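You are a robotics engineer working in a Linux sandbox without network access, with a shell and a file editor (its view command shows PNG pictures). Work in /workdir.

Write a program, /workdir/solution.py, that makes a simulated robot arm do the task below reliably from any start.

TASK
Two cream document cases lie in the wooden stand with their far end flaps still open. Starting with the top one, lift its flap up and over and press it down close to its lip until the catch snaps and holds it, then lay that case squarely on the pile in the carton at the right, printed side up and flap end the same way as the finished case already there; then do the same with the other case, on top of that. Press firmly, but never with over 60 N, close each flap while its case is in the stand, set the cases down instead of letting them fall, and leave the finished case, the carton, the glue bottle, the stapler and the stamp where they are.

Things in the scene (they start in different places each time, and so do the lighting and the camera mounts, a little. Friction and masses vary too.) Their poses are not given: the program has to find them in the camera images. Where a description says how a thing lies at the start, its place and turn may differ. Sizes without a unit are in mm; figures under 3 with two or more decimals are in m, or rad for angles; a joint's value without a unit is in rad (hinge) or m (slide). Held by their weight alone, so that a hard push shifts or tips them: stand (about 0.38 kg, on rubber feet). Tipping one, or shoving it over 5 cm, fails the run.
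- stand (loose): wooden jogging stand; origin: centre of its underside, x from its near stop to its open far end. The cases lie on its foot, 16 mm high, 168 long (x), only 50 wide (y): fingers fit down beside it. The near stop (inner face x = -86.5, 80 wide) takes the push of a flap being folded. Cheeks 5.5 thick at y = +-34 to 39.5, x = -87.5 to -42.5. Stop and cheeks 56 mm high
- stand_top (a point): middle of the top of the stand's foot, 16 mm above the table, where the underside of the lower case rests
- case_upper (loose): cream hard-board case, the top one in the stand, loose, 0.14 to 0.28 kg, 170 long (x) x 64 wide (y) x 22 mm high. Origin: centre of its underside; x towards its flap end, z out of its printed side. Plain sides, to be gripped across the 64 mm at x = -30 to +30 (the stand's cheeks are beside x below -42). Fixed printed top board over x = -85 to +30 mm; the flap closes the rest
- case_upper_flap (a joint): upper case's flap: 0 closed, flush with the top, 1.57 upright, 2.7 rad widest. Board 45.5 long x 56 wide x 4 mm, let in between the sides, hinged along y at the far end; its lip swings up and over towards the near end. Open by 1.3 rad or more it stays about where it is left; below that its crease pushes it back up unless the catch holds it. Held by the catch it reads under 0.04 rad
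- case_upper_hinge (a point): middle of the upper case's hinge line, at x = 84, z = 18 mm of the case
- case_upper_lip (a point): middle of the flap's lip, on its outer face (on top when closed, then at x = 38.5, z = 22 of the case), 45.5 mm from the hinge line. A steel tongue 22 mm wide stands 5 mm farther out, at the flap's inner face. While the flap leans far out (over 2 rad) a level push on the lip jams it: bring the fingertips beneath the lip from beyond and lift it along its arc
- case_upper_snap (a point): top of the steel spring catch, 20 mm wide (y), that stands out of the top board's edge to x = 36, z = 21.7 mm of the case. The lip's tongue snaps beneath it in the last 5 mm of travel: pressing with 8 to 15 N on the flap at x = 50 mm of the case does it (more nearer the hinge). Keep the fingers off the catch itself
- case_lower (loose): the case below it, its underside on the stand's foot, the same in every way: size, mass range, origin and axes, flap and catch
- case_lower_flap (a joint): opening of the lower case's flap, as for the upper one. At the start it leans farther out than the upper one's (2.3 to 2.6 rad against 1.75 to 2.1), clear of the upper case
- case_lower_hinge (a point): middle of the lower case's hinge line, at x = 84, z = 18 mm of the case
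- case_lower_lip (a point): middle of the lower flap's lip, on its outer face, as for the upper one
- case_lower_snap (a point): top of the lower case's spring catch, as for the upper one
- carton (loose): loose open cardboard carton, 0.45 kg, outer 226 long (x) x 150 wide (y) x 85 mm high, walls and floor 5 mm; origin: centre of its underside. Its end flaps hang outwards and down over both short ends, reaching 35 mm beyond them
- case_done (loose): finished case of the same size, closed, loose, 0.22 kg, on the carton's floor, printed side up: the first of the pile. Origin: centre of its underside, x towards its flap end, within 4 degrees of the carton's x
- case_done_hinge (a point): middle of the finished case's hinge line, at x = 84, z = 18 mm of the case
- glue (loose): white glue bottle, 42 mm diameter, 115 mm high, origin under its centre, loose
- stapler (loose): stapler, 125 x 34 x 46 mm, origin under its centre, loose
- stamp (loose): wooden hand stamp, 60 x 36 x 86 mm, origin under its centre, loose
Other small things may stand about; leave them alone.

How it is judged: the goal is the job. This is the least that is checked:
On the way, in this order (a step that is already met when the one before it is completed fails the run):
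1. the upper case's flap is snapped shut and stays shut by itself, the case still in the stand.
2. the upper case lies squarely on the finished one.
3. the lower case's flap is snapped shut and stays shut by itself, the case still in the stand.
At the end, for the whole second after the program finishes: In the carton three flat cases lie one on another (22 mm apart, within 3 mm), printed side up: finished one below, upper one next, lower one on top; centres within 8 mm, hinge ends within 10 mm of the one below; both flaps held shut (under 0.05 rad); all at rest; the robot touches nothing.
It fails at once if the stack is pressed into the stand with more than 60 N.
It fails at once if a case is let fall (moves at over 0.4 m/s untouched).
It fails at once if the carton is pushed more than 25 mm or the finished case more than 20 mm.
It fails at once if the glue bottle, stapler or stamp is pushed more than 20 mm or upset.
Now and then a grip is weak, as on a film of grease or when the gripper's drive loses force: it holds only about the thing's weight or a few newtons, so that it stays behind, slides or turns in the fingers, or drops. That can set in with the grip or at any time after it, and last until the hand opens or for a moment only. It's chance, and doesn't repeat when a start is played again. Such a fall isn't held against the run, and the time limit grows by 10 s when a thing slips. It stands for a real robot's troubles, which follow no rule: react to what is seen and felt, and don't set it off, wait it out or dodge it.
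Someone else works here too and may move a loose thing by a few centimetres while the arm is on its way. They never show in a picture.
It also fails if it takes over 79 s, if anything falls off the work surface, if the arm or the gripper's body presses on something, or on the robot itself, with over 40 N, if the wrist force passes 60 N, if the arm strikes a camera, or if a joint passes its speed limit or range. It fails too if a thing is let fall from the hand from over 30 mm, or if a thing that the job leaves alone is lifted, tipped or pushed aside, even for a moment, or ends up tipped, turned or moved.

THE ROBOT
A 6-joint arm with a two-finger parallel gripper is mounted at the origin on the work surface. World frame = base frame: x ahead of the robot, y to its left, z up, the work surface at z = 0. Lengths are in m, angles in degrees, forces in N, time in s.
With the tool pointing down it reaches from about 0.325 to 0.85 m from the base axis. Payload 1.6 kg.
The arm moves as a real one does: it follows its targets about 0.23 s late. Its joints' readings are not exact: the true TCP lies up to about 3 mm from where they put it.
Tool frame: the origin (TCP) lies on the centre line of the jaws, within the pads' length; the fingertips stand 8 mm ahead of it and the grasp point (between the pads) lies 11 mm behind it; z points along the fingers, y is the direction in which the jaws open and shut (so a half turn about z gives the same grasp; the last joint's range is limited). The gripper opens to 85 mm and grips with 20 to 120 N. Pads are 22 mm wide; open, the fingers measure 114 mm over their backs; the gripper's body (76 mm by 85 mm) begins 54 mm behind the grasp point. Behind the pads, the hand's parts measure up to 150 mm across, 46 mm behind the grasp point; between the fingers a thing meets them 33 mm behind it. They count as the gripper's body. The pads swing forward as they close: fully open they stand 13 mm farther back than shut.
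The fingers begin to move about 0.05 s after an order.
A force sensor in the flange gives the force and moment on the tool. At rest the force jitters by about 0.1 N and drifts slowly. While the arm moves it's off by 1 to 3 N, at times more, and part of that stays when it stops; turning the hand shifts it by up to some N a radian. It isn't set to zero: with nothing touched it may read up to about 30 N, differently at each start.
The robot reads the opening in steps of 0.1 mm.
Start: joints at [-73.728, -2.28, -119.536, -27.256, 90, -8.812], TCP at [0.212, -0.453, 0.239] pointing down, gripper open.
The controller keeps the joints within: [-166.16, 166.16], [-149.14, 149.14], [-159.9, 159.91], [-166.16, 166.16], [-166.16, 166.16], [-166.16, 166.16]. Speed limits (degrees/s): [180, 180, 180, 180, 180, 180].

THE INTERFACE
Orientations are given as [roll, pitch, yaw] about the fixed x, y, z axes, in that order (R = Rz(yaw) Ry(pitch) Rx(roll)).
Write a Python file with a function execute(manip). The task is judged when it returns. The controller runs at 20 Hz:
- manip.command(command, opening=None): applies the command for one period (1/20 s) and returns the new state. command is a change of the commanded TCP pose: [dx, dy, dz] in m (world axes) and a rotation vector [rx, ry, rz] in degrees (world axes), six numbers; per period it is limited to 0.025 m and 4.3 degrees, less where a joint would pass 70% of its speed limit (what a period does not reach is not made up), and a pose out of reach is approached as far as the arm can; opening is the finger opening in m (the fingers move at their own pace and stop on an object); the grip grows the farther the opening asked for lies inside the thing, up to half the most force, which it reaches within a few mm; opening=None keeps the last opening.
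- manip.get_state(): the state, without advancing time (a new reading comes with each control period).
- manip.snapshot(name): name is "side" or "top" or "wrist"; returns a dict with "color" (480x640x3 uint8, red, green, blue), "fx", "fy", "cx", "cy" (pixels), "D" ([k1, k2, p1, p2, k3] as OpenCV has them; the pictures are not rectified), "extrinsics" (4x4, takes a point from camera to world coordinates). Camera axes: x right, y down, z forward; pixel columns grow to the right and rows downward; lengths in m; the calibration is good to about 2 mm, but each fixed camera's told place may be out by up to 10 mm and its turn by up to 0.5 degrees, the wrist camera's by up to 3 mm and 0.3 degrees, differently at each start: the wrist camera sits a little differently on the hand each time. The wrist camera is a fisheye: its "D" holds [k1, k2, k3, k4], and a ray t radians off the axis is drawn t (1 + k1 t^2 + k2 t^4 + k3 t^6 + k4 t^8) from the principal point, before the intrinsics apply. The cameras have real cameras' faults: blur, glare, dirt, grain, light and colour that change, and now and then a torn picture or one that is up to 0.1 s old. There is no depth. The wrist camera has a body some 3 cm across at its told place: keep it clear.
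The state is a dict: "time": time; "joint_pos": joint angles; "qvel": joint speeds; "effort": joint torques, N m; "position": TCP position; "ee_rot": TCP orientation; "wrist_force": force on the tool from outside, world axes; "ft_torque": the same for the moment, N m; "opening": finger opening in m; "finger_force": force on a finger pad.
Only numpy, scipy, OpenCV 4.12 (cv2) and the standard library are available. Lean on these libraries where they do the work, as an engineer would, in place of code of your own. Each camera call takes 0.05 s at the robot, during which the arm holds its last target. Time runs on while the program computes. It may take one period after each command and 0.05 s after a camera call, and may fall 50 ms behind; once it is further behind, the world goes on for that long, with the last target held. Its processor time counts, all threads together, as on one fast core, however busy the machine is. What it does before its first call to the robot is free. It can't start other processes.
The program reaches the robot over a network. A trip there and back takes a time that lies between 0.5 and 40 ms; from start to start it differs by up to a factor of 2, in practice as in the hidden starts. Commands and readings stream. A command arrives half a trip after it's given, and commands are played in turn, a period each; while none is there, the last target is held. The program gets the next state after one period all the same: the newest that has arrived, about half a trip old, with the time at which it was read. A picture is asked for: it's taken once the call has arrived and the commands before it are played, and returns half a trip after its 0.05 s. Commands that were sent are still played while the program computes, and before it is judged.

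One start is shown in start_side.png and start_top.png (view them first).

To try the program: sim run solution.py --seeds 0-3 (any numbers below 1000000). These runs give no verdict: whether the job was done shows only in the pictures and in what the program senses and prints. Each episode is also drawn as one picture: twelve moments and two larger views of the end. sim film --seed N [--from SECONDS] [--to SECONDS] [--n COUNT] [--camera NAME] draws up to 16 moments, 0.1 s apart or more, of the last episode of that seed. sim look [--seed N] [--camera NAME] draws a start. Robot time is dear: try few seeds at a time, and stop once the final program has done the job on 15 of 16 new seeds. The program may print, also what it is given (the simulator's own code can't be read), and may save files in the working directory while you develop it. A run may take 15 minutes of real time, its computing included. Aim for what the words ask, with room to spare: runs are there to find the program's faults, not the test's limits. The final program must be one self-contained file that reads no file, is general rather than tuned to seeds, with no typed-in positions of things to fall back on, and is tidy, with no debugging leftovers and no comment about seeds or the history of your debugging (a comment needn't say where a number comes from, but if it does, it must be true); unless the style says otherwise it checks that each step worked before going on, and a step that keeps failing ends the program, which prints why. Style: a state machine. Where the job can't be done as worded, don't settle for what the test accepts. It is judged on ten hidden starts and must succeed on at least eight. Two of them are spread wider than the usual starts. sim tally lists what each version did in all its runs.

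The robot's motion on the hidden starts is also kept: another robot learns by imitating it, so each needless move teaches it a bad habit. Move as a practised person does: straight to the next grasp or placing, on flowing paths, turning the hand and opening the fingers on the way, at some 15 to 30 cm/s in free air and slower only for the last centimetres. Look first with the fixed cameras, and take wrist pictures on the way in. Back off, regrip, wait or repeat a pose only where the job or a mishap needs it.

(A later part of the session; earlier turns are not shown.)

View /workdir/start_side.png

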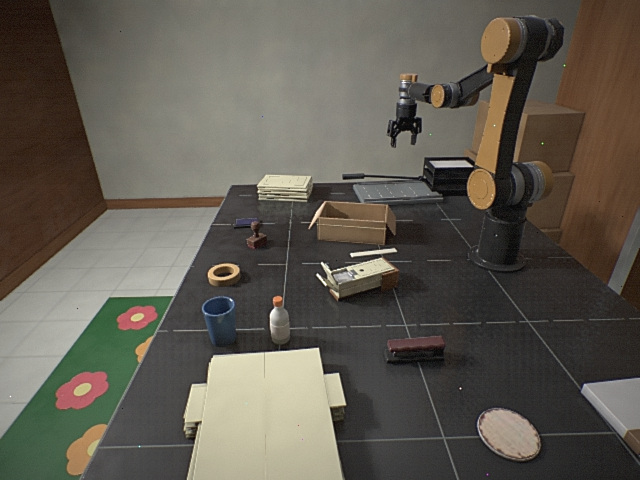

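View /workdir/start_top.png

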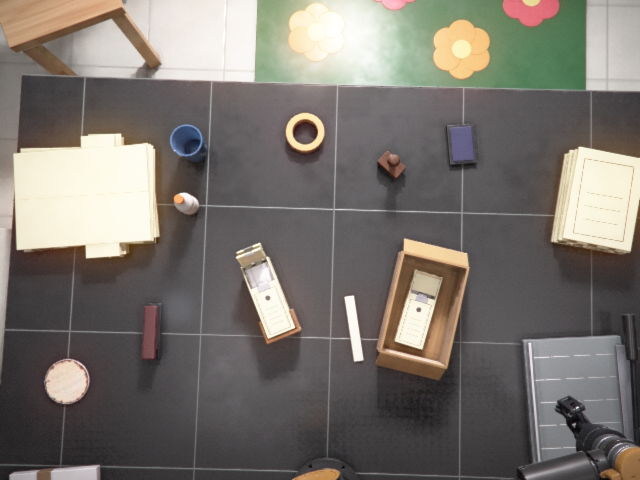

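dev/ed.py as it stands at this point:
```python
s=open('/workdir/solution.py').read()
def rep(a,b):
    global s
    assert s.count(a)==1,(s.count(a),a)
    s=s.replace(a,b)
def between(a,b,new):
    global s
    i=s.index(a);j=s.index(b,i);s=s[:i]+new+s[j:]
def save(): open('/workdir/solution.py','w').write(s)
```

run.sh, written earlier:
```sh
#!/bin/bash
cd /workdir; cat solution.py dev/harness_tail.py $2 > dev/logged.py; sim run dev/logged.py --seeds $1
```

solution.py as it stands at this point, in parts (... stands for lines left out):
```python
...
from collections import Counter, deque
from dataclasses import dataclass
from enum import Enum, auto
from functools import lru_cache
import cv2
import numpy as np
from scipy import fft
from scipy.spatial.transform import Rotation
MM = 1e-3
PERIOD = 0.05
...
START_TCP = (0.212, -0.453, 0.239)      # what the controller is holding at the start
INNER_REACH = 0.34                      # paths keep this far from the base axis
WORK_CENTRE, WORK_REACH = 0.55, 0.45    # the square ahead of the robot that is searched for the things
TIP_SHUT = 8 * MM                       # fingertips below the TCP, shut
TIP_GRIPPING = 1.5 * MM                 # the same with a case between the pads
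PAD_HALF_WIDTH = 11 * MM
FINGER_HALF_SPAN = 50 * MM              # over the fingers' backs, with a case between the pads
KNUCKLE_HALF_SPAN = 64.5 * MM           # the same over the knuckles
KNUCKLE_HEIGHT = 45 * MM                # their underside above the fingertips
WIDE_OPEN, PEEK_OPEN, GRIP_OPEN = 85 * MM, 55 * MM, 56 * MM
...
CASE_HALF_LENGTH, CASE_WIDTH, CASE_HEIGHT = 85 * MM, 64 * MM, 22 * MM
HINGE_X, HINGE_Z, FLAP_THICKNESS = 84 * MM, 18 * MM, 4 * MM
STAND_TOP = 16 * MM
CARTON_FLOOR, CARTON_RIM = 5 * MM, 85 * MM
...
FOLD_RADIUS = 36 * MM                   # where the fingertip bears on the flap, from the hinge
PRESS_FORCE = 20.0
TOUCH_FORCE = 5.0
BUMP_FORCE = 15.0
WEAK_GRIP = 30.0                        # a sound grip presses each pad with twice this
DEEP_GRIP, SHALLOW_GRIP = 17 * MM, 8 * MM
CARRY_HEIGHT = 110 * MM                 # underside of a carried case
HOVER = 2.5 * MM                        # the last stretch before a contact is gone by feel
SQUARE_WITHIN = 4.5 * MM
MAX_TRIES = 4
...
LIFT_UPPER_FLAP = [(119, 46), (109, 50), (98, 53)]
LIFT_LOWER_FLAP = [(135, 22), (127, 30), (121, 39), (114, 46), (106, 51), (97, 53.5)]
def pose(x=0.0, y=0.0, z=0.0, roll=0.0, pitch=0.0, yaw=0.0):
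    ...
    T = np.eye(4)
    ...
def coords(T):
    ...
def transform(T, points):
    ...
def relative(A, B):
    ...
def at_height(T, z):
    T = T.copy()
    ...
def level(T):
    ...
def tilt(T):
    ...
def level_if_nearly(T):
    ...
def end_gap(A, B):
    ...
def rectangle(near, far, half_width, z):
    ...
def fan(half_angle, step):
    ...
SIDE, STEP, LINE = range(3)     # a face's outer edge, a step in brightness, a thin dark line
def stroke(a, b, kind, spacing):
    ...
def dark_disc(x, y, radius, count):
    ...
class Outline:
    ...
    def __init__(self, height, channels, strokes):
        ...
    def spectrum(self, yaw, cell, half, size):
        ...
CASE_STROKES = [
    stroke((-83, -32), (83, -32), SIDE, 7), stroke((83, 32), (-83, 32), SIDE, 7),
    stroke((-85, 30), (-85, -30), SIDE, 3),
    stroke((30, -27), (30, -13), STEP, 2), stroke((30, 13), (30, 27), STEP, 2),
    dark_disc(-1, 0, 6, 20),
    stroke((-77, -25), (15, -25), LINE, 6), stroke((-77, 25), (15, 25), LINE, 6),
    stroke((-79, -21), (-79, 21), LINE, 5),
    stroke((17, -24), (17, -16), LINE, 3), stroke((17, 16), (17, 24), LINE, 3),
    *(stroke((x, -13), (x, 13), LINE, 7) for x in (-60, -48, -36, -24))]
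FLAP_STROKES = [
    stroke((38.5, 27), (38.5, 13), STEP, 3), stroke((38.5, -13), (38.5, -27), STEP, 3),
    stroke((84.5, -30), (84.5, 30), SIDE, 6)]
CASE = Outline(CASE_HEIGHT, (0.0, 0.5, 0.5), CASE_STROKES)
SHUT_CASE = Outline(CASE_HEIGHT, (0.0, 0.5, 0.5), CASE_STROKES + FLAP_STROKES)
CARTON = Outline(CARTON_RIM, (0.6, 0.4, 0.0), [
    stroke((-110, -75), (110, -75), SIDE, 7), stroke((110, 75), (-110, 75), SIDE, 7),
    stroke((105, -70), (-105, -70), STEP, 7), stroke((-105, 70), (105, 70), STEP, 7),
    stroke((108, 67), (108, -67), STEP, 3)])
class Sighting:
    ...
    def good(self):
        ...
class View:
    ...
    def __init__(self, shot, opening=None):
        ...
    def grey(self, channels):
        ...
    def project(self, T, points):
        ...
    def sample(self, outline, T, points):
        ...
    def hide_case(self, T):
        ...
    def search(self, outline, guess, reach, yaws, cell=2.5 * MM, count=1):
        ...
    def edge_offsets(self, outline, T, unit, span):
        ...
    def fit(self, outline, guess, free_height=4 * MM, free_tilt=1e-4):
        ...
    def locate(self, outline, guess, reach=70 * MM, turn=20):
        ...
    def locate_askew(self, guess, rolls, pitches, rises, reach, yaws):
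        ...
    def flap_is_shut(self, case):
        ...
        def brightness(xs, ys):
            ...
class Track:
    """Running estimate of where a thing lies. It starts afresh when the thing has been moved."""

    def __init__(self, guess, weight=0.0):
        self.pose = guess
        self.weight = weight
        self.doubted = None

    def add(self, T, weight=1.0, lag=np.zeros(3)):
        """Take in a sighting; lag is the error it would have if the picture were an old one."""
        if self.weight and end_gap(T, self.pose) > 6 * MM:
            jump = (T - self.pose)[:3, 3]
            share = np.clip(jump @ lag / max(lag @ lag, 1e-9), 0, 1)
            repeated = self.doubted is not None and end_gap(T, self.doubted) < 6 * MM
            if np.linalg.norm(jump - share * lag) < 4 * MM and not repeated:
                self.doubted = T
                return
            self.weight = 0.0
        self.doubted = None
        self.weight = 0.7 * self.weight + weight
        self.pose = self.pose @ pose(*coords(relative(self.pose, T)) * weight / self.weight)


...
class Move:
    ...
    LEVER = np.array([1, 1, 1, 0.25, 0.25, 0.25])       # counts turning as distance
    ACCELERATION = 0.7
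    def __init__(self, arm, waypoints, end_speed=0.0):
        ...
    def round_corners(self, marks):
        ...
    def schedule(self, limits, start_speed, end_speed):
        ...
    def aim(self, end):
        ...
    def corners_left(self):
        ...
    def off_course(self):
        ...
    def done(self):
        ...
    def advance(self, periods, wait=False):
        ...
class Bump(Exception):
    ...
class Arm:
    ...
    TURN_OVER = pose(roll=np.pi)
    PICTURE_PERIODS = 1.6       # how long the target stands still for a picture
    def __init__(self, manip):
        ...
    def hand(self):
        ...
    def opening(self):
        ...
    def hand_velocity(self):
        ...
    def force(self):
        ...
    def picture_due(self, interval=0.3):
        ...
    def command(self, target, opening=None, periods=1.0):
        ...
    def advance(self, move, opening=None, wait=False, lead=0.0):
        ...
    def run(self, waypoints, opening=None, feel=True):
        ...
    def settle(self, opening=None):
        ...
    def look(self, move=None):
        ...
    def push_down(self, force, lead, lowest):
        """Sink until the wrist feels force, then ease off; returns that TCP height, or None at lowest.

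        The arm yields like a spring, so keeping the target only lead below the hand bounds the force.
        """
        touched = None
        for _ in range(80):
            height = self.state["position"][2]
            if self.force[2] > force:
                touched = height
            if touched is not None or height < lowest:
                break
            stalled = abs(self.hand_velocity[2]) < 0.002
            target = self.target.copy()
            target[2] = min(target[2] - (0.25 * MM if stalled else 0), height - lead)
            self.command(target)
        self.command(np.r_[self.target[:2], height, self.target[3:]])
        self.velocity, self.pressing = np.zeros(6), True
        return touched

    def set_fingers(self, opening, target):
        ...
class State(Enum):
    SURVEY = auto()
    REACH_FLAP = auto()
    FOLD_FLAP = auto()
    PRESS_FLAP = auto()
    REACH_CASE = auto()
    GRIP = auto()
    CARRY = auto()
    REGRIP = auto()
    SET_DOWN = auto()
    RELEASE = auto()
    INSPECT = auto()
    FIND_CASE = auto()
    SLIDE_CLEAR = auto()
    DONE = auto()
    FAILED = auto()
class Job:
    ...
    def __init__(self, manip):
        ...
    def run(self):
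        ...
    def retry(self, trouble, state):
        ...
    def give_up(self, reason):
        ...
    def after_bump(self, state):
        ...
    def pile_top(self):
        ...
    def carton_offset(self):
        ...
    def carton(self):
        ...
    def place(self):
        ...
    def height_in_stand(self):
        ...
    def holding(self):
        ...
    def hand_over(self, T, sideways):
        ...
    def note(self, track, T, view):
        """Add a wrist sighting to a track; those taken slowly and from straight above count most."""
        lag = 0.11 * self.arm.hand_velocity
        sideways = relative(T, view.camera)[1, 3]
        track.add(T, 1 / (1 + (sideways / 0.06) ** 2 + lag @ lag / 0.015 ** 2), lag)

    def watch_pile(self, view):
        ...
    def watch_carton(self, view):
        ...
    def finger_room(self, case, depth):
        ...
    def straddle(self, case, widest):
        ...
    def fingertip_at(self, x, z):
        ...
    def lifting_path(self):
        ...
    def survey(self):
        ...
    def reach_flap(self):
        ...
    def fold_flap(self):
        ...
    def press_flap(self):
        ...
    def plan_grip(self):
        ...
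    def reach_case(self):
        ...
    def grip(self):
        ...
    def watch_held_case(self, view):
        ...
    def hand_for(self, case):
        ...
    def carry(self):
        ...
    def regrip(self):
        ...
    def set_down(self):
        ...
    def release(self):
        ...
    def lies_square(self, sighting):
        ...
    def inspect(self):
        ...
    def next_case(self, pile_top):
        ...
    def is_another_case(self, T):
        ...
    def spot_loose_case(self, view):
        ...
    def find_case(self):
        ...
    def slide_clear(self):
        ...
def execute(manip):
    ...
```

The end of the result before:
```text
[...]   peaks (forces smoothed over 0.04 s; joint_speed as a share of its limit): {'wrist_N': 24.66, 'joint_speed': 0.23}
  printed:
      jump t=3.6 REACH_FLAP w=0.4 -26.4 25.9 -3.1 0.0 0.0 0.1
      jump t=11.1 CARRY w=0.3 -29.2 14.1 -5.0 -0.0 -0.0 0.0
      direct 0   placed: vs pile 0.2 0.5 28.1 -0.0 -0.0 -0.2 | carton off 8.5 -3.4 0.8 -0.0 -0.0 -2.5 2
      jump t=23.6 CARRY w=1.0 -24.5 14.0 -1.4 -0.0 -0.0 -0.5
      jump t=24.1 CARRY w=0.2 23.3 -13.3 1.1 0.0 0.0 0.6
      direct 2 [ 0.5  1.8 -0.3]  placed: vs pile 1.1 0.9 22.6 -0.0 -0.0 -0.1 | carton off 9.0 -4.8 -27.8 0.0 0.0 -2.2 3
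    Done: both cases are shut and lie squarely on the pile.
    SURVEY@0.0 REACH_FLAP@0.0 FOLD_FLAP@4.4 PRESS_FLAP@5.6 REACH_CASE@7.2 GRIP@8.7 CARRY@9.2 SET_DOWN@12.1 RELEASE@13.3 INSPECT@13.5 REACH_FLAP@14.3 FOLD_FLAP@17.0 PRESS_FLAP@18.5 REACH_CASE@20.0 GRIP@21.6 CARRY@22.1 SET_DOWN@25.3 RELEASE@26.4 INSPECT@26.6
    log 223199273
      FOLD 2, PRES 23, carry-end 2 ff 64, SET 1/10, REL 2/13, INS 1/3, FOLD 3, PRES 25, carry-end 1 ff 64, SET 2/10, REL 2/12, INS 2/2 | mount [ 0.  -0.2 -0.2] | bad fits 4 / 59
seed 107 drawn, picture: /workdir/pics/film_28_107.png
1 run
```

```bash
cd /workdir; python3 - <<'E'
import sys;sys.path.insert(0,'dev')
from ed import *
rep("def add(self, T, weight=1.0, lag=np.zeros(3)):","def add(self, T, weight, lag):")
rep("lag is the error it would have","lag is the (x, y) error it would have")
rep("jump = (T - self.pose)[:3, 3]","jump = (T - self.pose)[:2, 3]")
rep("lag = 0.11 * self.arm.hand_velocity","lag = 0.11 * self.arm.hand_velocity[:2]")
save()
E
sed -n '1,60p;300,900p' solution.py; awk 'length>120' solution.py
```

```text
"""Snap the flaps of two document cases shut and pile the cases in the carton.

The overhead camera finds the things; wrist pictures taken on the way refine and follow them.
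Job is the state machine. Lengths are in m, angles in rad, forces in N.

The "hand" frame is the tool frame turned over: origin at the TCP, z up, x towards the wrist
camera. A hand that holds a case squarely has the same axes as the case.
"""
from collections import Counter, deque
from dataclasses import dataclass
from enum import Enum, auto
from functools import lru_cache

import cv2
import numpy as np
from scipy import fft
from scipy.spatial.transform import Rotation

MM = 1e-3
PERIOD = 0.05

# The robot
START_TCP = (0.212, -0.453, 0.239)      # what the controller is holding at the start
INNER_REACH = 0.34                      # paths keep this far from the base axis
WORK_CENTRE, WORK_REACH = 0.55, 0.45    # the square ahead of the robot that is searched for the things
TIP_SHUT = 8 * MM                       # fingertips below the TCP, shut
TIP_GRIPPING = 1.5 * MM                 # the same with a case between the pads
PAD_HALF_WIDTH = 11 * MM
FINGER_HALF_SPAN = 50 * MM              # over the fingers' backs, with a case between the pads
KNUCKLE_HALF_SPAN = 64.5 * MM           # the same over the knuckles
KNUCKLE_HEIGHT = 45 * MM                # their underside above the fingertips
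WIDE_OPEN, PEEK_OPEN, GRIP_OPEN = 85 * MM, 55 * MM, 56 * MM

# The things
CASE_HALF_LENGTH, CASE_WIDTH, CASE_HEIGHT = 85 * MM, 64 * MM, 22 * MM
HINGE_X, HINGE_Z, FLAP_THICKNESS = 84 * MM, 18 * MM, 4 * MM
STAND_TOP = 16 * MM
CARTON_FLOOR, CARTON_RIM = 5 * MM, 85 * MM

# The work
FOLD_RADIUS = 36 * MM                   # where the fingertip bears on the flap, from the hinge
PRESS_FORCE = 20.0
TOUCH_FORCE = 5.0
BUMP_FORCE = 15.0
WEAK_GRIP = 30.0                        # a sound grip presses each pad with twice this
DEEP_GRIP, SHALLOW_GRIP = 17 * MM, 8 * MM
CARRY_HEIGHT = 110 * MM                 # underside of a carried case
HOVER = 2.5 * MM                        # the last stretch before a contact is gone by feel
SQUARE_WITHIN = 4.5 * MM
MAX_TRIES = 4

# Path of the fingertips' inner edge from beyond and below the lip up to the upright flap,
# (x, z) in mm of the case. The lower flap leans farther out, so its lip is met lower down.
LIFT_UPPER_FLAP = [(119, 46), (109, 50), (98, 53)]
LIFT_LOWER_FLAP = [(135, 22), (127, 30), (121, 39), (114, 46), (106, 51), (97, 53.5)]


# --------------------------------------------------------------------------- poses

def pose(x=0.0, y=0.0, z=0.0, roll=0.0, pitch=0.0, yaw=0.0):
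            seen &= (outline.kinds != LINE) | (pixel < 1.2 * MM)
            lever = np.c_[outline.normals[:, :2], slant]
            jacobian = np.c_[lever, np.cross(outline.points, lever)]
            trust = seen * contrast ** 2 / (contrast ** 2 + 25)
            change = np.zeros(6)
            for width in (span, 0.5 * span, 1.0, 0.7):
                weight = trust / (1 + ((offset - jacobian @ change) / (width * unit)) ** 2) ** 2
                normal = jacobian.T @ (jacobian * weight[:, None]) + np.diag(stiffness)
                change = np.linalg.solve(normal, jacobian.T @ (weight * offset) - stiffness * moved)
            moved += change
            T = T @ pose(*change)
        confirmed = (np.abs(offset - jacobian @ change) < unit) & (contrast > 3)
        # Glare washes out the print before the edges, so lines count only where they are found.
        counted = seen & ((outline.kinds != LINE) | confirmed)
        spread = np.sqrt(np.diag(np.linalg.inv(normal[:2, :2])).max())
        return Sighting(T, confirmed[counted].sum() / max(counted.sum(), 50), spread)

    def locate(self, outline, guess, reach=70 * MM, turn=20):
        """Sighting of a thing that lies level near the guess."""
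        return self.fit(outline, self.search(outline, guess, reach, fan(turn, 4))[0][1])

    def locate_askew(self, guess, rolls, pitches, rises, reach, yaws):
        """Sighting of a shut case that may be tilted or lie higher or lower than the guess."""
        trials = [self.search(SHUT_CASE, guess @ pose(z=rise, roll=roll, pitch=pitch), reach, yaws)[0]
                  for roll in rolls for pitch in pitches for rise in rises]
        trials.sort(key=lambda trial: -trial[0])
        fits = [self.fit(SHUT_CASE, T, 10 * MM, 0.2) for _, T in trials[:4]]
        return self.fit(SHUT_CASE, max(fits, key=lambda fit: fit.support / max(fit.spread, 0.3)).pose, 10 * MM, 0.2)

    def flap_is_shut(self, case):
        """A shut flap is bright right behind the dark slot at the catch, and out to the case's sides."""
        def brightness(xs, ys):
            x, y = np.meshgrid(xs, np.r_[ys, -np.array(ys)])
            return np.median(self.sample(CASE, case, np.dstack([x * MM, y * MM, np.full_like(x, CASE_HEIGHT)]))[0])

        beside_catch = np.arange(16.0, 27)
        board, slot, lip = (brightness([x, x + 1], beside_catch) for x in (27.5, 35.5, 40.0))
        margins = brightness(np.arange(41.0, 70), [25.5, 26, 26.5])
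        return min(lip, margins) - slot > max(0.3 * (board - slot), 15)


class Track:
    """Running estimate of where a thing lies. It starts afresh when the thing has been moved."""

    def __init__(self, guess, weight=0.0):
        self.pose = guess
        self.weight = weight
        self.doubted = None

    def add(self, T, weight, lag):
        """Take in a sighting; lag is the (x, y) error it would have if the picture were an old one."""
        if self.weight and end_gap(T, self.pose) > 6 * MM:
            jump = (T - self.pose)[:2, 3]
            share = np.clip(jump @ lag / max(lag @ lag, 1e-9), 0, 1)
            repeated = self.doubted is not None and end_gap(T, self.doubted) < 6 * MM
            if np.linalg.norm(jump - share * lag) < 4 * MM and not repeated:
                self.doubted = T
                return
            self.weight = 0.0
        self.doubted = None
        self.weight = 0.7 * self.weight + weight
        self.pose = self.pose @ pose(*coords(relative(self.pose, T)) * weight / self.weight)


# --------------------------------------------------------------------------- motion

class Move:
    """A timed path of the hand through waypoints (pose, speed on the way there, corner radius).

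    Its end can be re-aimed while it is under way; the hand then eases over to the shifted path.
    """
    LEVER = np.array([1, 1, 1, 0.25, 0.25, 0.25])       # counts turning as distance
    ACCELERATION = 0.7

    def __init__(self, arm, waypoints, end_speed=0.0):
        speed = np.linalg.norm(arm.velocity * self.LEVER)
        marks = [(arm.target, speed, 0.0)]
        if speed > 0.03:        # flow on from the motion under way
            run = speed / self.ACCELERATION * 0.7
            marks.append((arm.target + arm.velocity * run, speed, speed * run))
        marks += [(coords(T), limit, radius) for T, limit, radius in waypoints]
        self.path, limits, self.passed = self.round_corners(marks)
        radii = np.linalg.norm(self.path[:, :2], axis=1)
        self.path[:, :2] *= np.maximum(1, min(INNER_REACH, radii[0], radii[-1]) / radii)[:, None]
        self.times = self.schedule(limits, speed, end_speed)
        self.clock, self.rate = 0.0, 1.0
        self.shift, self.wanted_shift = np.zeros(6), np.zeros(6)

    def round_corners(self, marks):
        """Closely spaced path points, with the speed allowed and the number of marks passed at each."""
        points = np.array([mark[0] for mark in marks])
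        legs = np.diff(points, axis=0)
        lengths = np.maximum(np.linalg.norm(legs * self.LEVER, axis=1), 1e-9)
        rows = [np.r_[points[0], marks[1][1], 0]]
        for i in range(1, len(points) - 1):
            radius = marks[i][2]
            enter = points[i] - legs[i - 1] * min(radius / lengths[i - 1], 1.0 if i == 1 else 0.5)
            leave = points[i] + legs[i] * min(radius / lengths[i], 1.0 if i == len(legs) - 1 else 0.5)
            for t in np.linspace(0, 1, 25):
                rows.append(np.r_[(1 - t) ** 2 * enter + 2 * t * (1 - t) * points[i] + t ** 2 * leave,
                                  (1 - t) * marks[i][1] + t * marks[i + 1][1], i - 1 + t])
        rows = np.array(rows + [np.r_[points[-1], marks[-1][1], len(legs) - 1]])
        along = np.r_[0, np.cumsum(np.linalg.norm(np.diff(rows[:, :6], axis=0) * self.LEVER, axis=1) + 1e-9)]
        even = np.linspace(0, along[-1], max(5, int(along[-1] / (1.5 * MM))))
        rows = np.column_stack([np.interp(even, along, column) for column in rows.T])
        return rows[:, :6], rows[:, 6], rows[:, 7]

    def schedule(self, limits, start_speed, end_speed):
        """Time at each path point, within the speed limits and the acceleration."""
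        steps = np.diff(self.path, axis=0) * self.LEVER
        ds = max(np.linalg.norm(steps, axis=1).mean(), 1e-7)
        bend = np.r_[0, np.linalg.norm(np.diff(steps, axis=0), axis=1) / ds ** 2, 0]
        speed = np.minimum(limits, np.sqrt(1.5 * self.ACCELERATION / (bend + 1e-6)))
        speed[0], speed[-1] = start_speed, end_speed
        reach = 2 * self.ACCELERATION * ds * np.arange(len(speed))
        squared = np.minimum(np.minimum.accumulate(speed ** 2 - reach) + reach,
                             np.minimum.accumulate((speed ** 2 + reach)[::-1])[::-1] - reach)
        speed = np.sqrt(np.maximum(squared, 1e-8))
        return np.r_[0, np.cumsum(2 * ds / (speed[1:] + speed[:-1]))]

    def aim(self, end):
        self.wanted_shift = coords(end) - self.path[-1]

    @property
    def corners_left(self):
        """How many corners lie ahead; the one being rounded counts in part."""
        return self.passed[-1] - np.interp(self.clock, self.times, self.passed)

    @property
    def off_course(self):
        return np.linalg.norm((self.wanted_shift - self.shift) * self.LEVER)

    @property
    def done(self):
        return self.clock >= self.times[-1] and self.off_course < 0.5 * MM

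    def advance(self, periods, wait=False):
        """The next hand target. Progress pauses while told to wait or while far off the re-aimed path."""
        self.rate += np.clip((0.0 if wait or self.off_course > 12 * MM else 1.0) - self.rate, -0.34, 0.25)
        self.clock += self.rate * periods * PERIOD
        self.shift = self.shift + (self.wanted_shift - self.shift) * min(0.35, 6 * MM / (self.off_course + 1e-9))
        return np.array([np.interp(self.clock, self.times, column) for column in self.path.T]) + self.shift


class Bump(Exception):
    """The hand met something where there should have been free air."""


class Arm:
    """The robot, commanded in hand coordinates (x, y, z, roll, pitch, yaw)."""
    TURN_OVER = pose(roll=np.pi)
    PICTURE_PERIODS = 1.6       # how long the target stands still for a picture

    def __init__(self, manip):
        self.manip = manip
        self.state = manip.get_state()
        self.target = np.r_[START_TCP, 0, 0, coords(self.hand)[5]]
        self.told_mount = relative(self.hand, manip.snapshot("wrist")["extrinsics"])
        self.mount = self.told_mount        # the wrist camera in the hand's frame
        self.velocity = np.zeros(6)
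        self.states = deque([self.state], maxlen=3)
        self.force_zero = np.array(self.state["wrist_force"])
        self.pressing = False
        self.last_picture = -np.inf
        self.catch_up = 0.0

    @property
    def hand(self):
        return pose(*self.state["position"], *np.radians(self.state["ee_rot"])) @ self.TURN_OVER

    @property
    def opening(self):
        return self.state["opening"]

    @property
    def hand_velocity(self):
        old = self.states[0]
        return (self.state["position"] - old["position"]) / max(self.state["time"] - old["time"], PERIOD)

    @property
    def force(self):
        return self.state["wrist_force"] - self.force_zero

    def picture_due(self, interval=0.3):
        return self.state["time"] - self.last_picture > interval

    def command(self, target, opening=None, periods=1.0):
        """One control period towards target, in a step that the controller will not cut short."""
        change = target - self.target
        change /= max(1.0, np.linalg.norm(change[:3]) / (22 * MM), np.linalg.norm(change[3:]) / np.radians(4))
        turn = Rotation.from_euler("xyz", (self.target + change)[3:]) * Rotation.from_euler("xyz", self.target[3:]).inv()
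        self.state = self.manip.command(np.r_[change[:3], turn.as_rotvec(degrees=True)], opening)
        self.states.append(self.state)
        self.target = self.target + change
        self.velocity = change / (periods * PERIOD)

    def advance(self, move, opening=None, wait=False, lead=0.0):
        """One period along a move; backs off and raises Bump on an unexpected force."""
        periods, self.catch_up = 1 + lead + self.catch_up, lead
        self.command(move.advance(periods, wait), opening, periods)
        push = np.linalg.norm(self.force)
        if self.pressing:
            self.pressing = bool(push > TOUCH_FORCE)
        elif push > BUMP_FORCE and np.linalg.norm(self.states[-2]["wrist_force"] - self.force_zero) > TOUCH_FORCE:
            away = coords(self.hand) + np.r_[5 * MM * self.force / push, 0, 0, 0]
            for _ in range(8):
                self.command(away)
            self.pressing = True
            raise Bump
        if not self.pressing:       # the sensor's zero wanders as the arm moves
            self.force_zero += 0.08 * np.clip(self.force, -3, 3)

    def run(self, waypoints, opening=None, feel=True):
        """A whole move; without feel, contact is expected all the way."""
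        move = Move(self, waypoints)
        while not move.done:
            self.pressing |= not feel
            self.advance(move, opening)
        self.velocity = np.zeros(6)

    def settle(self, opening=None):
        """Hold the target until the hand has come to rest."""
        for _ in range(20):
            self.command(self.target, opening)
            if np.linalg.norm(self.hand_velocity) < 0.008:
                return

    def look(self, move=None):
        """A wrist picture. In a move, the steps before and after it make up for the pause."""
        if move is not None:
            self.advance(move, wait=move.rate < 0.3, lead=self.PICTURE_PERIODS / 2)
        shot = self.manip.snapshot("wrist")
        self.last_picture = self.state["time"]
        shot = dict(shot, extrinsics=shot["extrinsics"] @ relative(self.told_mount, self.mount))
        return View(shot, min(self.opening, self.manip.get_state()["opening"]))

    def push_down(self, force, lead, lowest):
        """Sink until the wrist feels force, then ease off; returns that TCP height, or None at lowest.

        The arm yields like a spring, so keeping the target only lead below the hand bounds the force.
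        """
        touched = None
        for _ in range(80):
            height = self.state["position"][2]
            if self.force[2] > force:
                touched = height
< truncated lines 307-392 >
...g", State.CARRY)
        return self.retry("the hand met something", State.FIND_CASE if self.flap_shut else State.REACH_FLAP)

    # ----- what is known about the scene

    @property
    def pile_top(self):
        """Pose of the pile's top case."""
        return at_height(self.pile.pose, CARTON_FLOOR + self.placed * CASE_HEIGHT)

    @property
    def carton_offset(self):
        """The carton in the frame of the pile's top case; wrist measurements supersede the overhead one."""
        return pose(*np.median([coords(T) for T in self.carton_offsets[1:] or self.carton_offsets], axis=0))

    @property
    def carton(self):
        return at_height(self.pile.pose @ self.carton_offset, 0)

    @property
    def place(self):
        """Where the case being worked on belongs."""
        return self.pile_top @ pose(z=CASE_HEIGHT)

    @property
    def height_in_stand(self):
        return STAND_TOP + (1 - self.placed) * CASE_HEIGHT

    @property
    def holding(self):
        return -5 * MM < self.arm.opening - CASE_WIDTH < 3 * MM

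    def hand_over(self, T, sideways):
        """Whether the wrist camera has a fair view of a thing at T."""
        ahead, left, _ = relative(self.arm.hand, T)[:3, 3]
        return -0.1 < ahead < 0.08 and abs(left) < sideways

    def note(self, track, T, view):
        """Add a wrist sighting to a track; those taken slowly and from straight above count most."""
        lag = 0.11 * self.arm.hand_velocity[:2]
        sideways = relative(T, view.camera)[1, 3]
        track.add(T, 1 / (1 + (sideways / 0.06) ** 2 + lag @ lag / 0.015 ** 2), lag)

    def watch_pile(self, view):
        """Find the pile itself, and the carton around it."""
        top = view.locate(SHUT_CASE, self.pile_top)
        if top.good and top.support > 0.65:
            self.note(self.pile, top.pose, view)
            self.pile_seen = True
            rim = view.locate(CARTON, at_height(top.pose @ self.carton_offset, 0), 15 * MM, 4)
            if rim.good and rim.support > 0.75 and rim.spread < 0.45:
                self.carton_offsets.append(relative(top.pose, rim.pose))

    def watch_carton(self, view):
        """With the pile hidden, see by the carton's rim whether it has been moved; false if unclear."""
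        unmoved, found = view.fit(CARTON, self.carton), view.locate(CARTON, self.carton)
        clear = found.support > 0.7 and found.spread < 0.35
        moved = end_gap(found.pose, self.carton) > 6 * MM and found.support > unmoved.support + 0.12
        if clear and (moved or not self.pile_seen and end_gap(found.pose, unmoved.pose) < 2 * MM):
            self.note(self.pile, found.pose @ np.linalg.inv(self.carton_offset), view)
            self.pile_seen = self.pile_seen and self.pile.doubted is not None
            return self.pile.doubted is None
        return unmoved.support > 0.65

    def finger_room(self, case, depth):
        """Free room (left, right) beside a hand that grips a case at this pose."""
        rims = [transform(self.carton, rectangle(-0.113 + wall, 0.113 - wall, 0.075 - wall, CARTON_RIM))
                for wall in (0, 5 * MM)]
        if case[2, 3] < STAND_TOP / 2:      # it lies on the table, perhaps beside the stand
            rims.append(transform(at_height(self.stand, 0), rectangle(-0.092, 0.085, 0.033, 0.038)))
        x, y, z = transform(np.linalg.inv(case), np.vstack(rims)).T
        room = np.abs(y) - np.where(z > CASE_HEIGHT - depth + KNUCKLE_HEIGHT, KNUCKLE_HALF_SPAN, FINGER_HALF_SPAN)
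        beside = (np.abs(x) < 18 * MM) & (z > CASE_HEIGHT - depth)
        return np.array([room[beside & (side * y > 0)].min(initial=1) for side in (1, -1)])

    def straddle(self, case, widest):
        """Opening and sideways shift of the hand that clear both the case and what stands beside it."""
        left, right = np.clip(self.finger_room(case, self.depth) - 2 * MM, 1.5 * MM, widest)
        return CASE_WIDTH + left + right, (left - right) / 2

    def fingertip_at(self, x, z):
        """Hand pose that puts the inner edge of the shut fingertips at (x, z) of the case in the stand."""
        return at_height(self.case.pose, self.height_in_stand) @ pose(x + PAD_HALF_WIDTH, 0, z + TIP_SHUT)

    def lifting_path(self):
        points = LIFT_LOWER_FLAP if self.placed else LIFT_UPPER_FLAP
        return [self.fingertip_at(x * MM, z * MM) for x, z in points]

    # ----- states

    def survey(self):
        """Find the two cases that show from overhead; the finished one is that with a carton around it."""
        view = View(self.manip.snapshot("top"))
        matches = view.search(CASE, pose(WORK_CENTRE, 0, STAND_TOP), WORK_REACH, fan(75, 5), 5 * MM, count=2)
        if min(score for score, _ in matches) < 0.25:
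            return self.retry("the overhead picture does not show two cases", State.SURVEY)
        cases = [T for _, T in matches]
        rims = [view.search(CARTON, at_height(T, 0), 25 * MM, fan(8, 2))[0] for T in cases]
        done = int(rims[1][0] > rims[0][0])
        self.pile = Track(view.locate(SHUT_CASE, at_height(cases[done], CARTON_FLOOR), 15 * MM, 4).pose)
        self.carton_offsets = [relative(self.pile.pose, view.fit(CARTON, rims[done][1], 1e-4).pose)]
        self.case = Track(view.locate(CASE, at_height(cases[1 - done], self.height_in_stand), 15 * MM, 4).pose)
        return State.REACH_FLAP

    def reach_flap(self):
        """Sweep in over the case, looking at it, and bring the shut fingertips down beyond the lip."""
        arm = self.arm
        self.case = Track(at_height(self.case.pose, self.height_in_stand))
        start = self.lifting_path()[0]
        over = at_height(self.case.pose, 0.17)
        waypoints = [(over @ pose(x=0.02), 0.25, 0.12), (at_height(start, 0.15), 0.2, 0.045), (start, 0.14, 0)]
        if arm.target[2] < 0.12:
            waypoints.insert(0, (at_height(pose(*arm.target), 0.16), 0.15, 0.03))
        move, sightings, misses = Move(arm, waypoints), 0, 0
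        while not move.done:
            unsure = move.corners_left < 0.8 and (sightings < 2 or self.case.doubted is not None)
            descending = move.corners_left < 0.6 and not unsure
            if not descending and arm.picture_due(0.22):
                if unsure or self.hand_over(self.case.pose, 0.13):
                    view = arm.look(move)
                    sighting = view.locate(CASE, at_height(self.case.pose, self.height_in_stand))
                    sightings, misses = sightings + sighting.good, misses + (not sighting.good)
                    if sighting.good:
                        self.note(self.case, sighting.pose, view)
                        move.aim(self.lifting_path()[0])
                    if misses > 6:
                        return self.retry("the case in the stand cannot be made out", State.REACH_FLAP)
                elif not self.placed and self.hand_over(self.pile.pose, 0.12):
                    self.watch_pile(arm.look(move))
            aloft = arm.state["position"][2] > 0.1
            arm.advance(move, 0.0 if descending else PEEK_OPEN if aloft else None, wait=unsure)
        self.stand = self.case.pose
        return State.FOLD_FLAP

    def fold_flap(self):
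        """Lift the lip along its arc and lay the flap over until the tongue nears the catch."""
        path = self.lifting_path()[1:]
        for angle in np.linspace(np.pi / 2, 0.12, 7):
            path.append(self.fingertip_at(HINGE_X - FOLD_RADIUS * np.cos(angle) + FLAP_THICKNESS * np.sin(angle),
                                          HINGE_Z + FOLD_RADIUS * np.sin(angle) + FLAP_THICKNESS * np.cos(angle)))
        self.arm.velocity = np.zeros(6)
        self.arm.run([(T, 0.08, 0.01) for T in path], 0.0)
        return State.PRESS_FLAP

    def press_flap(self):
        """Press near the lip, harder than the catch needs, and check that the flap went all the way."""
        arm = self.arm
        flush = self.height_in_stand + CASE_HEIGHT + TIP_SHUT
        height = arm.push_down(PRESS_FORCE, 3 * MM, flush - 7 * MM)
        if height is None or height > flush + 6 * MM:
            return self.retry("the flap did not go down flush", State.REACH_FLAP)
        self.case.pose = at_height(self.case.pose, height - TIP_SHUT - CASE_HEIGHT)
        return State.REACH_CASE

    def plan_grip(self):
        """Set the grip pose; return the opening and the hand pose from which to close on it."""
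        case = self.case.pose
        # Close to a wall, a higher grip keeps the knuckles above the carton's rim.
        room = min(*self.finger_room(self.place, DEEP_GRIP), *self.finger_room(case, DEEP_GRIP))
        self.depth = DEEP_GRIP if room > 3 * MM else SHALLOW_GRIP
        self.grip_pose = case @ pose(z=CASE_HEIGHT - self.depth + TIP_GRIPPING)
        opening, shift = self.straddle(case, 7 * MM)
        return opening, self.grip_pose @ pose(y=shift)

    def reach_case(self):
        """Open the fingers over the case's middle, see that its flap stays shut, and go down around it."""
        arm = self.arm
        opening, around = self.plan_grip()
        hover = CASE_HEIGHT + 20 * MM - relative(self.case.pose, around)[2, 3]
        if self.flap_shut:      # coming down from a look for a case that slipped
            first, speed = around @ pose(z=0.12 - around[2, 3]), 0.15
        else:
            first, speed = pose(*arm.target) @ pose(z=14 * MM), 0.08
        move = Move(arm, [(first, speed, 0.012), (around @ pose(z=hover), speed, 0.012), (around, 0.08, 0)])
        looks = 0
        while not move.done:
            near = np.linalg.norm(arm.target[:3] - around[:3, 3]) < hover + 3 * MM
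            if not self.flap_shut and arm.opening > PEEK_OPEN and arm.picture_due(0.15):
                view = arm.look(move)
                sighting, looks = view.locate(CASE, self.case.pose, 40 * MM, 12), looks + 1
                if sighting.good and view.flap_is_shut(sighting.pose):
                    self.flap_shut = True
                    height = self.case.pose[2, 3]
                    self.note(self.case, sighting.pose, view)
                    self.case.pose = self.stand = at_height(self.case.pose, height)
                    opening, around = self.plan_grip()
                    move.aim(around)
                elif looks > 2:
                    return self.retry("the flap did not stay shut", State.REACH_FLAP)
            arm.advance(move, None if arm.pressing else opening,
                        wait=near and not (self.flap_shut and arm.opening > opening - 12 * MM))
        while np.linalg.norm((arm.hand - around)[:3, 3]) > 6 * MM and np.linalg.norm(arm.hand_velocity) > 0.005:
            arm.advance(move)
        return State.GRIP

    def grip(self):
        """Close on the case and see how it sits between the pads."""
        arm = self.arm
        target = coords(self.grip_pose)
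        arm.set_fingers(CASE_WIDTH + 2 * MM, target)
        for opening in np.linspace(CASE_WIDTH, CASE_WIDTH - 4 * MM, 3):     # the pads swing down as they close
            arm.command(target + [0, 0, 0.7 * MM, 0, 0, 0], opening)
        arm.set_fingers(GRIP_OPEN, arm.target)
        arm.pressing = True
        if not self.holding:
            return self.retry("the fingers did not close on the case", State.FIND_CASE)
        self.in_hand = expected = relative(arm.hand, self.case.pose)
        if self.watch_held_case(arm.look()) and not self.calibrated:
            # The pads centre the case and the press has told its height: the rest is the camera's error.
            error = np.clip([0, self.in_hand[1, 3], (self.in_hand - expected)[2, 3]], -4 * MM, 4 * MM)
            arm.mount, self.in_hand = pose(*-error) @ arm.mount, pose(*-error) @ self.in_hand
            self.pile.weight *= 0.1
        self.calibrated = True
        self.lifted_from = arm.target
        return State.CARRY

    def watch_held_case(self, view):
        """Update the case's pose in the hand, and blank it out of the view; false if it cannot be made out."""
        hand = view.camera @ np.linalg.inv(self.arm.mount)
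        sighting = view.fit(SHUT_CASE, hand @ self.in_hand, 4 * MM, 0.03)
        if not sighting.good or sighting.support < 0.7:
            slipped = view.locate_askew(hand @ self.in_hand, [0], fan(24, 8), [0, -8 * MM], 15 * MM, [0])
            sighting = max(sighting, slipped, key=lambda candidate: candidate.support)
        if sighting.good:
            self.in_hand = level_if_nearly(relative(hand, sighting.pose))
        view.hide_case(hand @ self.in_hand)
        return sighting.good

    def hand_for(self, case):
        """Hand pose that puts the held case at this pose."""
        return case @ np.linalg.inv(self.in_hand)

    def carry(self):
        """Lift the case, take it over and lower it to just above the pile, watching it and the carton."""
        arm = self.arm
        lifted = at_height(level(arm.hand @ self.in_hand), CARRY_HEIGHT)
        end = self.place @ pose(z=HOVER)
        move = Move(arm, [(self.hand_for(case), speed, radius) for case, speed, radius in (
            (lifted, 0.16, 0.04), (at_height(end, CARRY_HEIGHT), 0.24, 0.03),
            (end @ pose(z=0.02), 0.12, 0.01), (end, 0.05, 0))])
        confirmed, faded, misses = False, False, 0
        while not move.done:
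            if not self.holding:
                return self.retry("the case slipped out of the fingers", State.FIND_CASE)
            if self.lifted_from is not None and arm.state["position"][2] > self.lifted_from[2] + 12 * MM:
                self.lifted_from = None
            faded |= arm.state["finger_force"] < WEAK_GRIP
            if faded and self.lifted_from is not None:
                return self.retry("the grip is weak", State.REGRIP)
            case = self.case.pose = arm.hand @ self.in_hand
            distance = np.linalg.norm((case - self.place)[:2, 3])
            aloft = case[2, 3] > 70 * MM
            in_sight = aloft and distance < 0.17
            pile_shows = in_sight and distance > 0.08
            if arm.picture_due(0.12 if pile_shows else 0.25 if in_sight or faded else 0.8):
                view = arm.look(move)
                self.watch_held_case(view)
                if pile_shows:
                    self.watch_pile(view)
                elif in_sight:
                    confirmed = self.watch_carton(view)
                    misses = 0 if confirmed else misses + 1
                    confirmed |= misses > 3 and self.pile_seen
                    if misses > 8 and not confirmed:
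                        return self.give_up("neither the pile nor the carton can be made out")
                if aloft or move.corners_left < 1:
                    move.aim(self.hand_for(self.place @ pose(z=HOVER)))
                faded = False
            arm.advance(move, wait=aloft and move.corners_left < 1.1 and not confirmed)
        return State.SET_DOWN
        turn = Rotation.from_euler("xyz", (self.target + change)[3:]) * Rotation.from_euler("xyz", self.target[3:]).inv()
```

```bash
cd /workdir; python3 - <<'E'
import sys;sys.path.insert(0,'dev')
from ed import *
rep("        self.pressing = False\n","        self.pressing = 0       # periods for which a contact that was made on purpose may still be felt\n")
rep("    PICTURE_PERIODS = 1.6       # how long the target stands still for a picture\n","    PICTURE_PERIODS = 1.6       # how long the target stands still for a picture\n    UNLOAD_PERIODS = 12         # how long it may take to come off a contact\n")
rep("self.pressing = bool(push > TOUCH_FORCE)","self.pressing = self.pressing - 1 if push > TOUCH_FORCE else 0")
rep("            self.pressing = True\n            raise Bump","            self.expect_contact()\n            raise Bump")
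rep("            self.pressing |= not feel\n","            if not feel:\n                self.expect_contact()\n")
rep("        self.velocity, self.pressing = np.zeros(6), True\n","        self.expect_contact()\n")
rep("        arm.pressing = True\n","        arm.expect_contact()\n")
rep("""    def picture_due(self, interval=0.3):""","""    def expect_contact(self):
        self.velocity, self.pressing = np.zeros(6), self.UNLOAD_PERIODS

    def picture_due(self, interval):""")
rep("""            if self.force[2] > force:
                touched = height
""","""            stalled = abs(self.hand_velocity[2]) < 0.003
            if self.force[2] > force + (0 if stalled else 10):      # the sensor is less sure in motion
                touched = height
""")
rep("""            stalled = abs(self.hand_velocity[2]) < 0.002
""","")
rep("""        turn = Rotation.from_euler("xyz", (self.target + change)[3:]) * Rotation.from_euler("xyz", self.target[3:]).inv()
        self.state = self.manip.command(np.r_[change[:3], turn.as_rotvec(degrees=True)], opening)""",
"""        old, new = Rotation.from_euler("xyz", [self.target[3:], (self.target + change)[3:]])
        self.state = self.manip.command(np.r_[change[:3], (new * old.inv()).as_rotvec(degrees=True)], opening)""")
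rep("""        return unmoved.support > 0.65
""","""        if unmoved.support > 0.65:
            self.pile.doubted = None
        return unmoved.support > 0.65
""")
rep("""        self.arm.velocity = np.zeros(6)
        self.arm.run([(T, 0.08""","""        self.arm.velocity = np.zeros(6)     # the path turns back up here
        self.arm.run([(T, 0.08""")
save()
E
wc -l solution.py; grep -c "^def \|^class \|    def " solution.py; grep -o "def [a-z_]*" solution.py | sort | uniq -d; dev/run.sh 110-117 | grep -v "drawn\|SURVEY@"; sim tally | tail -12
```

```text
1037 solution.py
101
def __init__
def advance
def run
seed 110: ran (29.08 s, 0.1 s of it while the program computed)
  peaks (forces smoothed over 0.04 s; joint_speed as a share of its limit): {'wrist_N': 24.31, 'joint_speed': 0.26}
  printed:
      direct 3 [ 1.1  0.9 -0.2]  placed: vs pile 0.4 0.5 20.9 0.0 0.0 -0.0 | carton off -5.2 3.7 -3.6 0.0 -0.0 -1.8 4
      direct 4 [0.9 0.5 0.1]  placed: vs pile 0.7 0.5 21.9 -0.0 0.0 0.0 | carton off -5.7 2.9 -25.8 0.0 -0.0 -1.2 4
    Done: both cases are shut and lie squarely on the pile.
    log 223317129
      FOLD 4, PRES 24, carry-end 2 ff 64, SET 2/10, REL 3/11, INS 2/3, FOLD 4, PRES 25, carry-end 3 ff 64, SET 2/8, REL 3/8, INS 2/3 | mount [ 0.  -0.9 -2.9] | bad fits 0 / 52
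seed 111: ran (28.27 s, 0.08 s of it while the program computed)
  peaks (forces smoothed over 0.04 s; joint_speed as a share of its limit): {'wrist_N': 23.73, 'joint_speed': 0.23}
  printed:
      direct 2 [ 0.7  0.6 -0.1]  placed: vs pile 0.6 0.6 23.0 -0.0 0.0 -0.1 | carton off -5.9 10.9 -1.2 0.0 0.0 0.4 2
      direct 4 [0.7 0.7 0. ]  placed: vs pile 0.7 0.5 21.5 -0.0 0.0 -0.0 | carton off -6.6 10.1 -25.6 0.0 -0.0 0.6 3
    Done: both cases are shut and lie squarely on the pile.
    log 223317193
      FOLD 3, PRES 23, carry-end 2 ff 64, SET 2/10, REL 2/12, INS 1/2, FOLD 3, PRES 23, carry-end 2 ff 64, SET 2/9, REL 2/11, INS 2/3 | mount [ 0.  -0.4 -1.6] | bad fits 1 / 49
seed 112: ran (30.69 s, 0.1 s of it while the program computed)
  peaks (forces smoothed over 0.04 s; joint_speed as a share of its limit): {'wrist_N': 24.81, 'joint_speed': 0.21}
  printed:
      jump t=11.4 CARRY w=0.1 -0.1 -8.3 -3.4 -0.0 -0.0 0.1
      direct 3 [ 0.6  0.8 -0.3]  placed: vs pile 0.5 0.6 21.7 -0.0 0.0 -0.1 | carton off -11.7 -5.4 -4.6 -0.0 -0.0 1.4 3
      direct 4 [0.8 0.5 0. ]  placed: vs pile 0.8 0.5 22.3 -0.0 0.0 -0.0 | carton off -12.1 -5.9 -25.8 0.0 -0.0 1.6 3
    Done: both cases are shut and lie squarely on the pile.
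    log 223317086
      FOLD 3, PRES 24, carry-end 3 ff 63, SET 2/9, REL 2/11, INS 1/3, FOLD 5, PRES 25, carry-end 4 ff 64, SET 2/11, REL 3/12, INS 1/3 | mount [ 0.   0.8 -1.8] | bad fits 2 / 52
seed 113: ran (29.3 s, 0.09 s of it while the program computed)
  peaks (forces smoothed over 0.04 s; joint_speed as a share of its limit): {'wrist_N': 23.66, 'joint_speed': 0.25}
  printed:
      direct 4 [0.3 0.5 0. ]  placed: vs pile 0.2 0.5 19.0 0.0 -0.0 -0.0 | carton off 8.0 -7.9 -8.4 0.0 0.0 2.2 4
      direct 2 [1.2 0.1 0. ]  placed: vs pile 1.1 0.1 22.6 0.0 0.0 0.0 | carton off 7.8 -8.4 -25.2 0.0 0.0 2.2 2
    Done: both cases are shut and lie squarely on the pile.
    log 223317207
      FOLD 4, PRES 23, carry-end 2 ff 64, SET 1/12, REL 2/14, INS 1/2, FOLD 6, PRES 24, carry-end 2 ff 64, SET 1/11, REL 2/13, INS 1/2 | mount [ 0.  -0.6 -1.2] | bad fits 4 / 53
seed 114: ran (28.28 s, 0.07 s of it while the program computed)
  peaks (forces smoothed over 0.04 s; joint_speed as a share of its limit): {'wrist_N': 24.26, 'joint_speed': 0.21}
  printed:
      direct 2 [-0.   0.5 -0.1]  placed: vs pile -0.0 0.5 21.0 -0.0 0.0 -0.1 | carton off -10.0 2.0 -7.5 0.0 0.0 -2.3 1
      jump t=15.4 REACH_FLAP w=0.3 -1.3 -6.9 -1.3 -0.0 -0.0 -0.1
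      direct 4 [0.5 0.9 0.1]  placed: vs pile 0.4 0.7 22.1 -0.0 0.0 0.0 | carton off -9.9 1.4 -25.4 0.0 0.0 -2.2 2
    Done: both cases are shut and lie squarely on the pile.
    log 223390224
      FOLD 3, PRES 24, carry-end 2 ff 64, SET 2/9, REL 2/11, INS 2/2, FOLD 4, PRES 24, carry-end 5 ff 64, SET 1/8, REL 1/10, INS 1/4 | mount [ 0.  -0.8  0.2] | bad fits 3 / 49
seed 115: ran (31.15 s, 0.05 s of it while the program computed)
  peaks (forces smoothed over 0.04 s; joint_speed as a share of its limit): {'wrist_N': 22.92, 'joint_speed': 0.21}
  printed:
      direct 0   placed: vs pile 0.5 0.8 20.4 0.0 -0.0 -0.1 | carton off -9.1 -3.6 -6.4 0.0 -0.0 0.8 1
      direct 2 [1.2 0.6 0. ]  placed: vs pile 1.1 0.5 22.1 0.0 0.0 0.1 | carton off -9.6 -4.5 -25.6 0.0 -0.0 0.9 2
    Done: both cases are shut and lie squarely on the pile.
    log 223391203
      FOLD 3, PRES 24, carry-end 2 ff 64, SET 2/10, REL 2/12, INS 1/2, FOLD 3, PRES 23, carry-end 3 ff 64, SET 2/11, REL 2/12, INS 2/3 | mount [ 0. -1.  2.] | bad fits 6 / 49
seed 116: ran (37.14 s, 0.11 s of it while the program computed)
  peaks (forces smoothed over 0.04 s; joint_speed as a share of its limit): {'wrist_N': 24.59, 'joint_speed': 0.24}
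  printed:
      direct 2 [0.3 0.4 0. ]  placed: vs pile 0.3 0.5 23.0 0.0 0.0 0.0 | carton off -2.7 6.9 -5.0 0.0 0.0 -0.8 3
    21.5 s: the flap did not go down flush; trying again
      jump t=22.8 REACH_FLAP w=0.0 -66.5 0.3 3.0 0.0 -0.0 0.2
      direct 5 [1.4 0.8 0.1]  placed: vs pile 1.2 0.6 22.5 0.0 0.0 0.0 | carton off -2.1 6.4 -26.2 0.0 -0.0 -0.8 4
    Done: both cases are shut and lie squarely on the pile.
    log 223395661
      FOLD 4, PRES 24, carry-end 6 ff 64, SET 1/8, REL 2/11, INS 1/3, FOLD 18, PRES 7, FOLD 5, PRES 24, carry-end 1 ff 64, SET 2/9, REL 1/11, INS 1/3 | mount [ 0.  -2.4 -0.6] | bad fits 4 / 62
seed 117: ran (30.71 s, 0.08 s of it while the program computed)
  peaks (forces smoothed over 0.04 s; joint_speed as a share of its limit): {'wrist_N': 23.91, 'joint_speed': 0.21}
  printed:
    9.4 s: the grip is weak; trying again
      direct 3 [ 0.3  0.5 -0.1]  placed: vs pile 0.1 0.5 21.2 -0.0 -0.0 -0.1 | carton off 1.3 6.8 -8.8 0.0 0.0 2.7 1
      direct 4 [ 0.6  0.2 -0. ]  placed: vs pile 0.5 0.1 22.3 -0.0 -0.0 0.0 | carton off 1.2 6.3 -25.5 0.0 0.0 2.7 2
    Done: both cases are shut and lie squarely on the pile.
    log 223398542
      FOLD 3, PRES 23, carry-end 0 ff 8, carry-end 7 ff 64, SET 1/9, REL 1/11, INS 1/2, FOLD 3, PRES 23, carry-end 6 ff 64, SET 1/9, REL 2/11, INS 2/4 | mount [ 0.  -0.8  1.3] | bad fits 5 / 53
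8 run
version 5, dev/logged.py: 4 runs, on seeds 6,11,45,68; peak wrist force 24 N, highest fall 0 mm, largest shift of a thing to be left alone 0 mm
version 6, dev/logged.py: 4 runs, on seeds 2,4,6,28; peak wrist force 25 N, highest fall 0 mm, largest shift of a thing to be left alone 0 mm
version 7, dev/logged.py: 4 runs, on seeds 100-103; peak wrist force 24 N, highest fall 0 mm, largest shift of a thing to be left alone 0 mm
version 8, dev/logged.py: 1 runs, on seeds 3; peak wrist force 25 N, highest fall 81 mm, largest shift of a thing to be left alone 2 mm
version 9, dev/logged.py: 1 runs, on seeds 100; peak wrist force 29 N, highest fall 73 mm, largest shift of a thing to be left alone 5 mm
version 10, dev/logged.py: 1 runs, on seeds 101; peak wrist force 24 N, highest fall 52 mm, largest shift of a thing to be left alone 5 mm
version 11, dev/logged.py: 1 runs, on seeds 102; peak wrist force 32 N, highest fall 50 mm, largest shift of a thing to be left alone 4 mm
version 12, dev/logged.py: 1 runs, on seeds 102; peak wrist force 24 N, highest fall 65 mm, largest shift of a thing to be left alone 1 mm
version 13, dev/logged.py: 4 runs, on seeds 28,104-106; peak wrist force 26 N, highest fall 0 mm, largest shift of a thing to be left alone 0 mm
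version 14, dev/logged.py: 1 runs, on seeds 107; peak wrist force 25 N, highest fall 0 mm, largest shift of a thing to be left alone 0 mm
version 15, dev/logged.py: 8 runs, on seeds 110-117; peak wrist force 25 N, highest fall 0 mm, largest shift of a thing to be left alone 0 mm
The program as it stands hasn't run.
```

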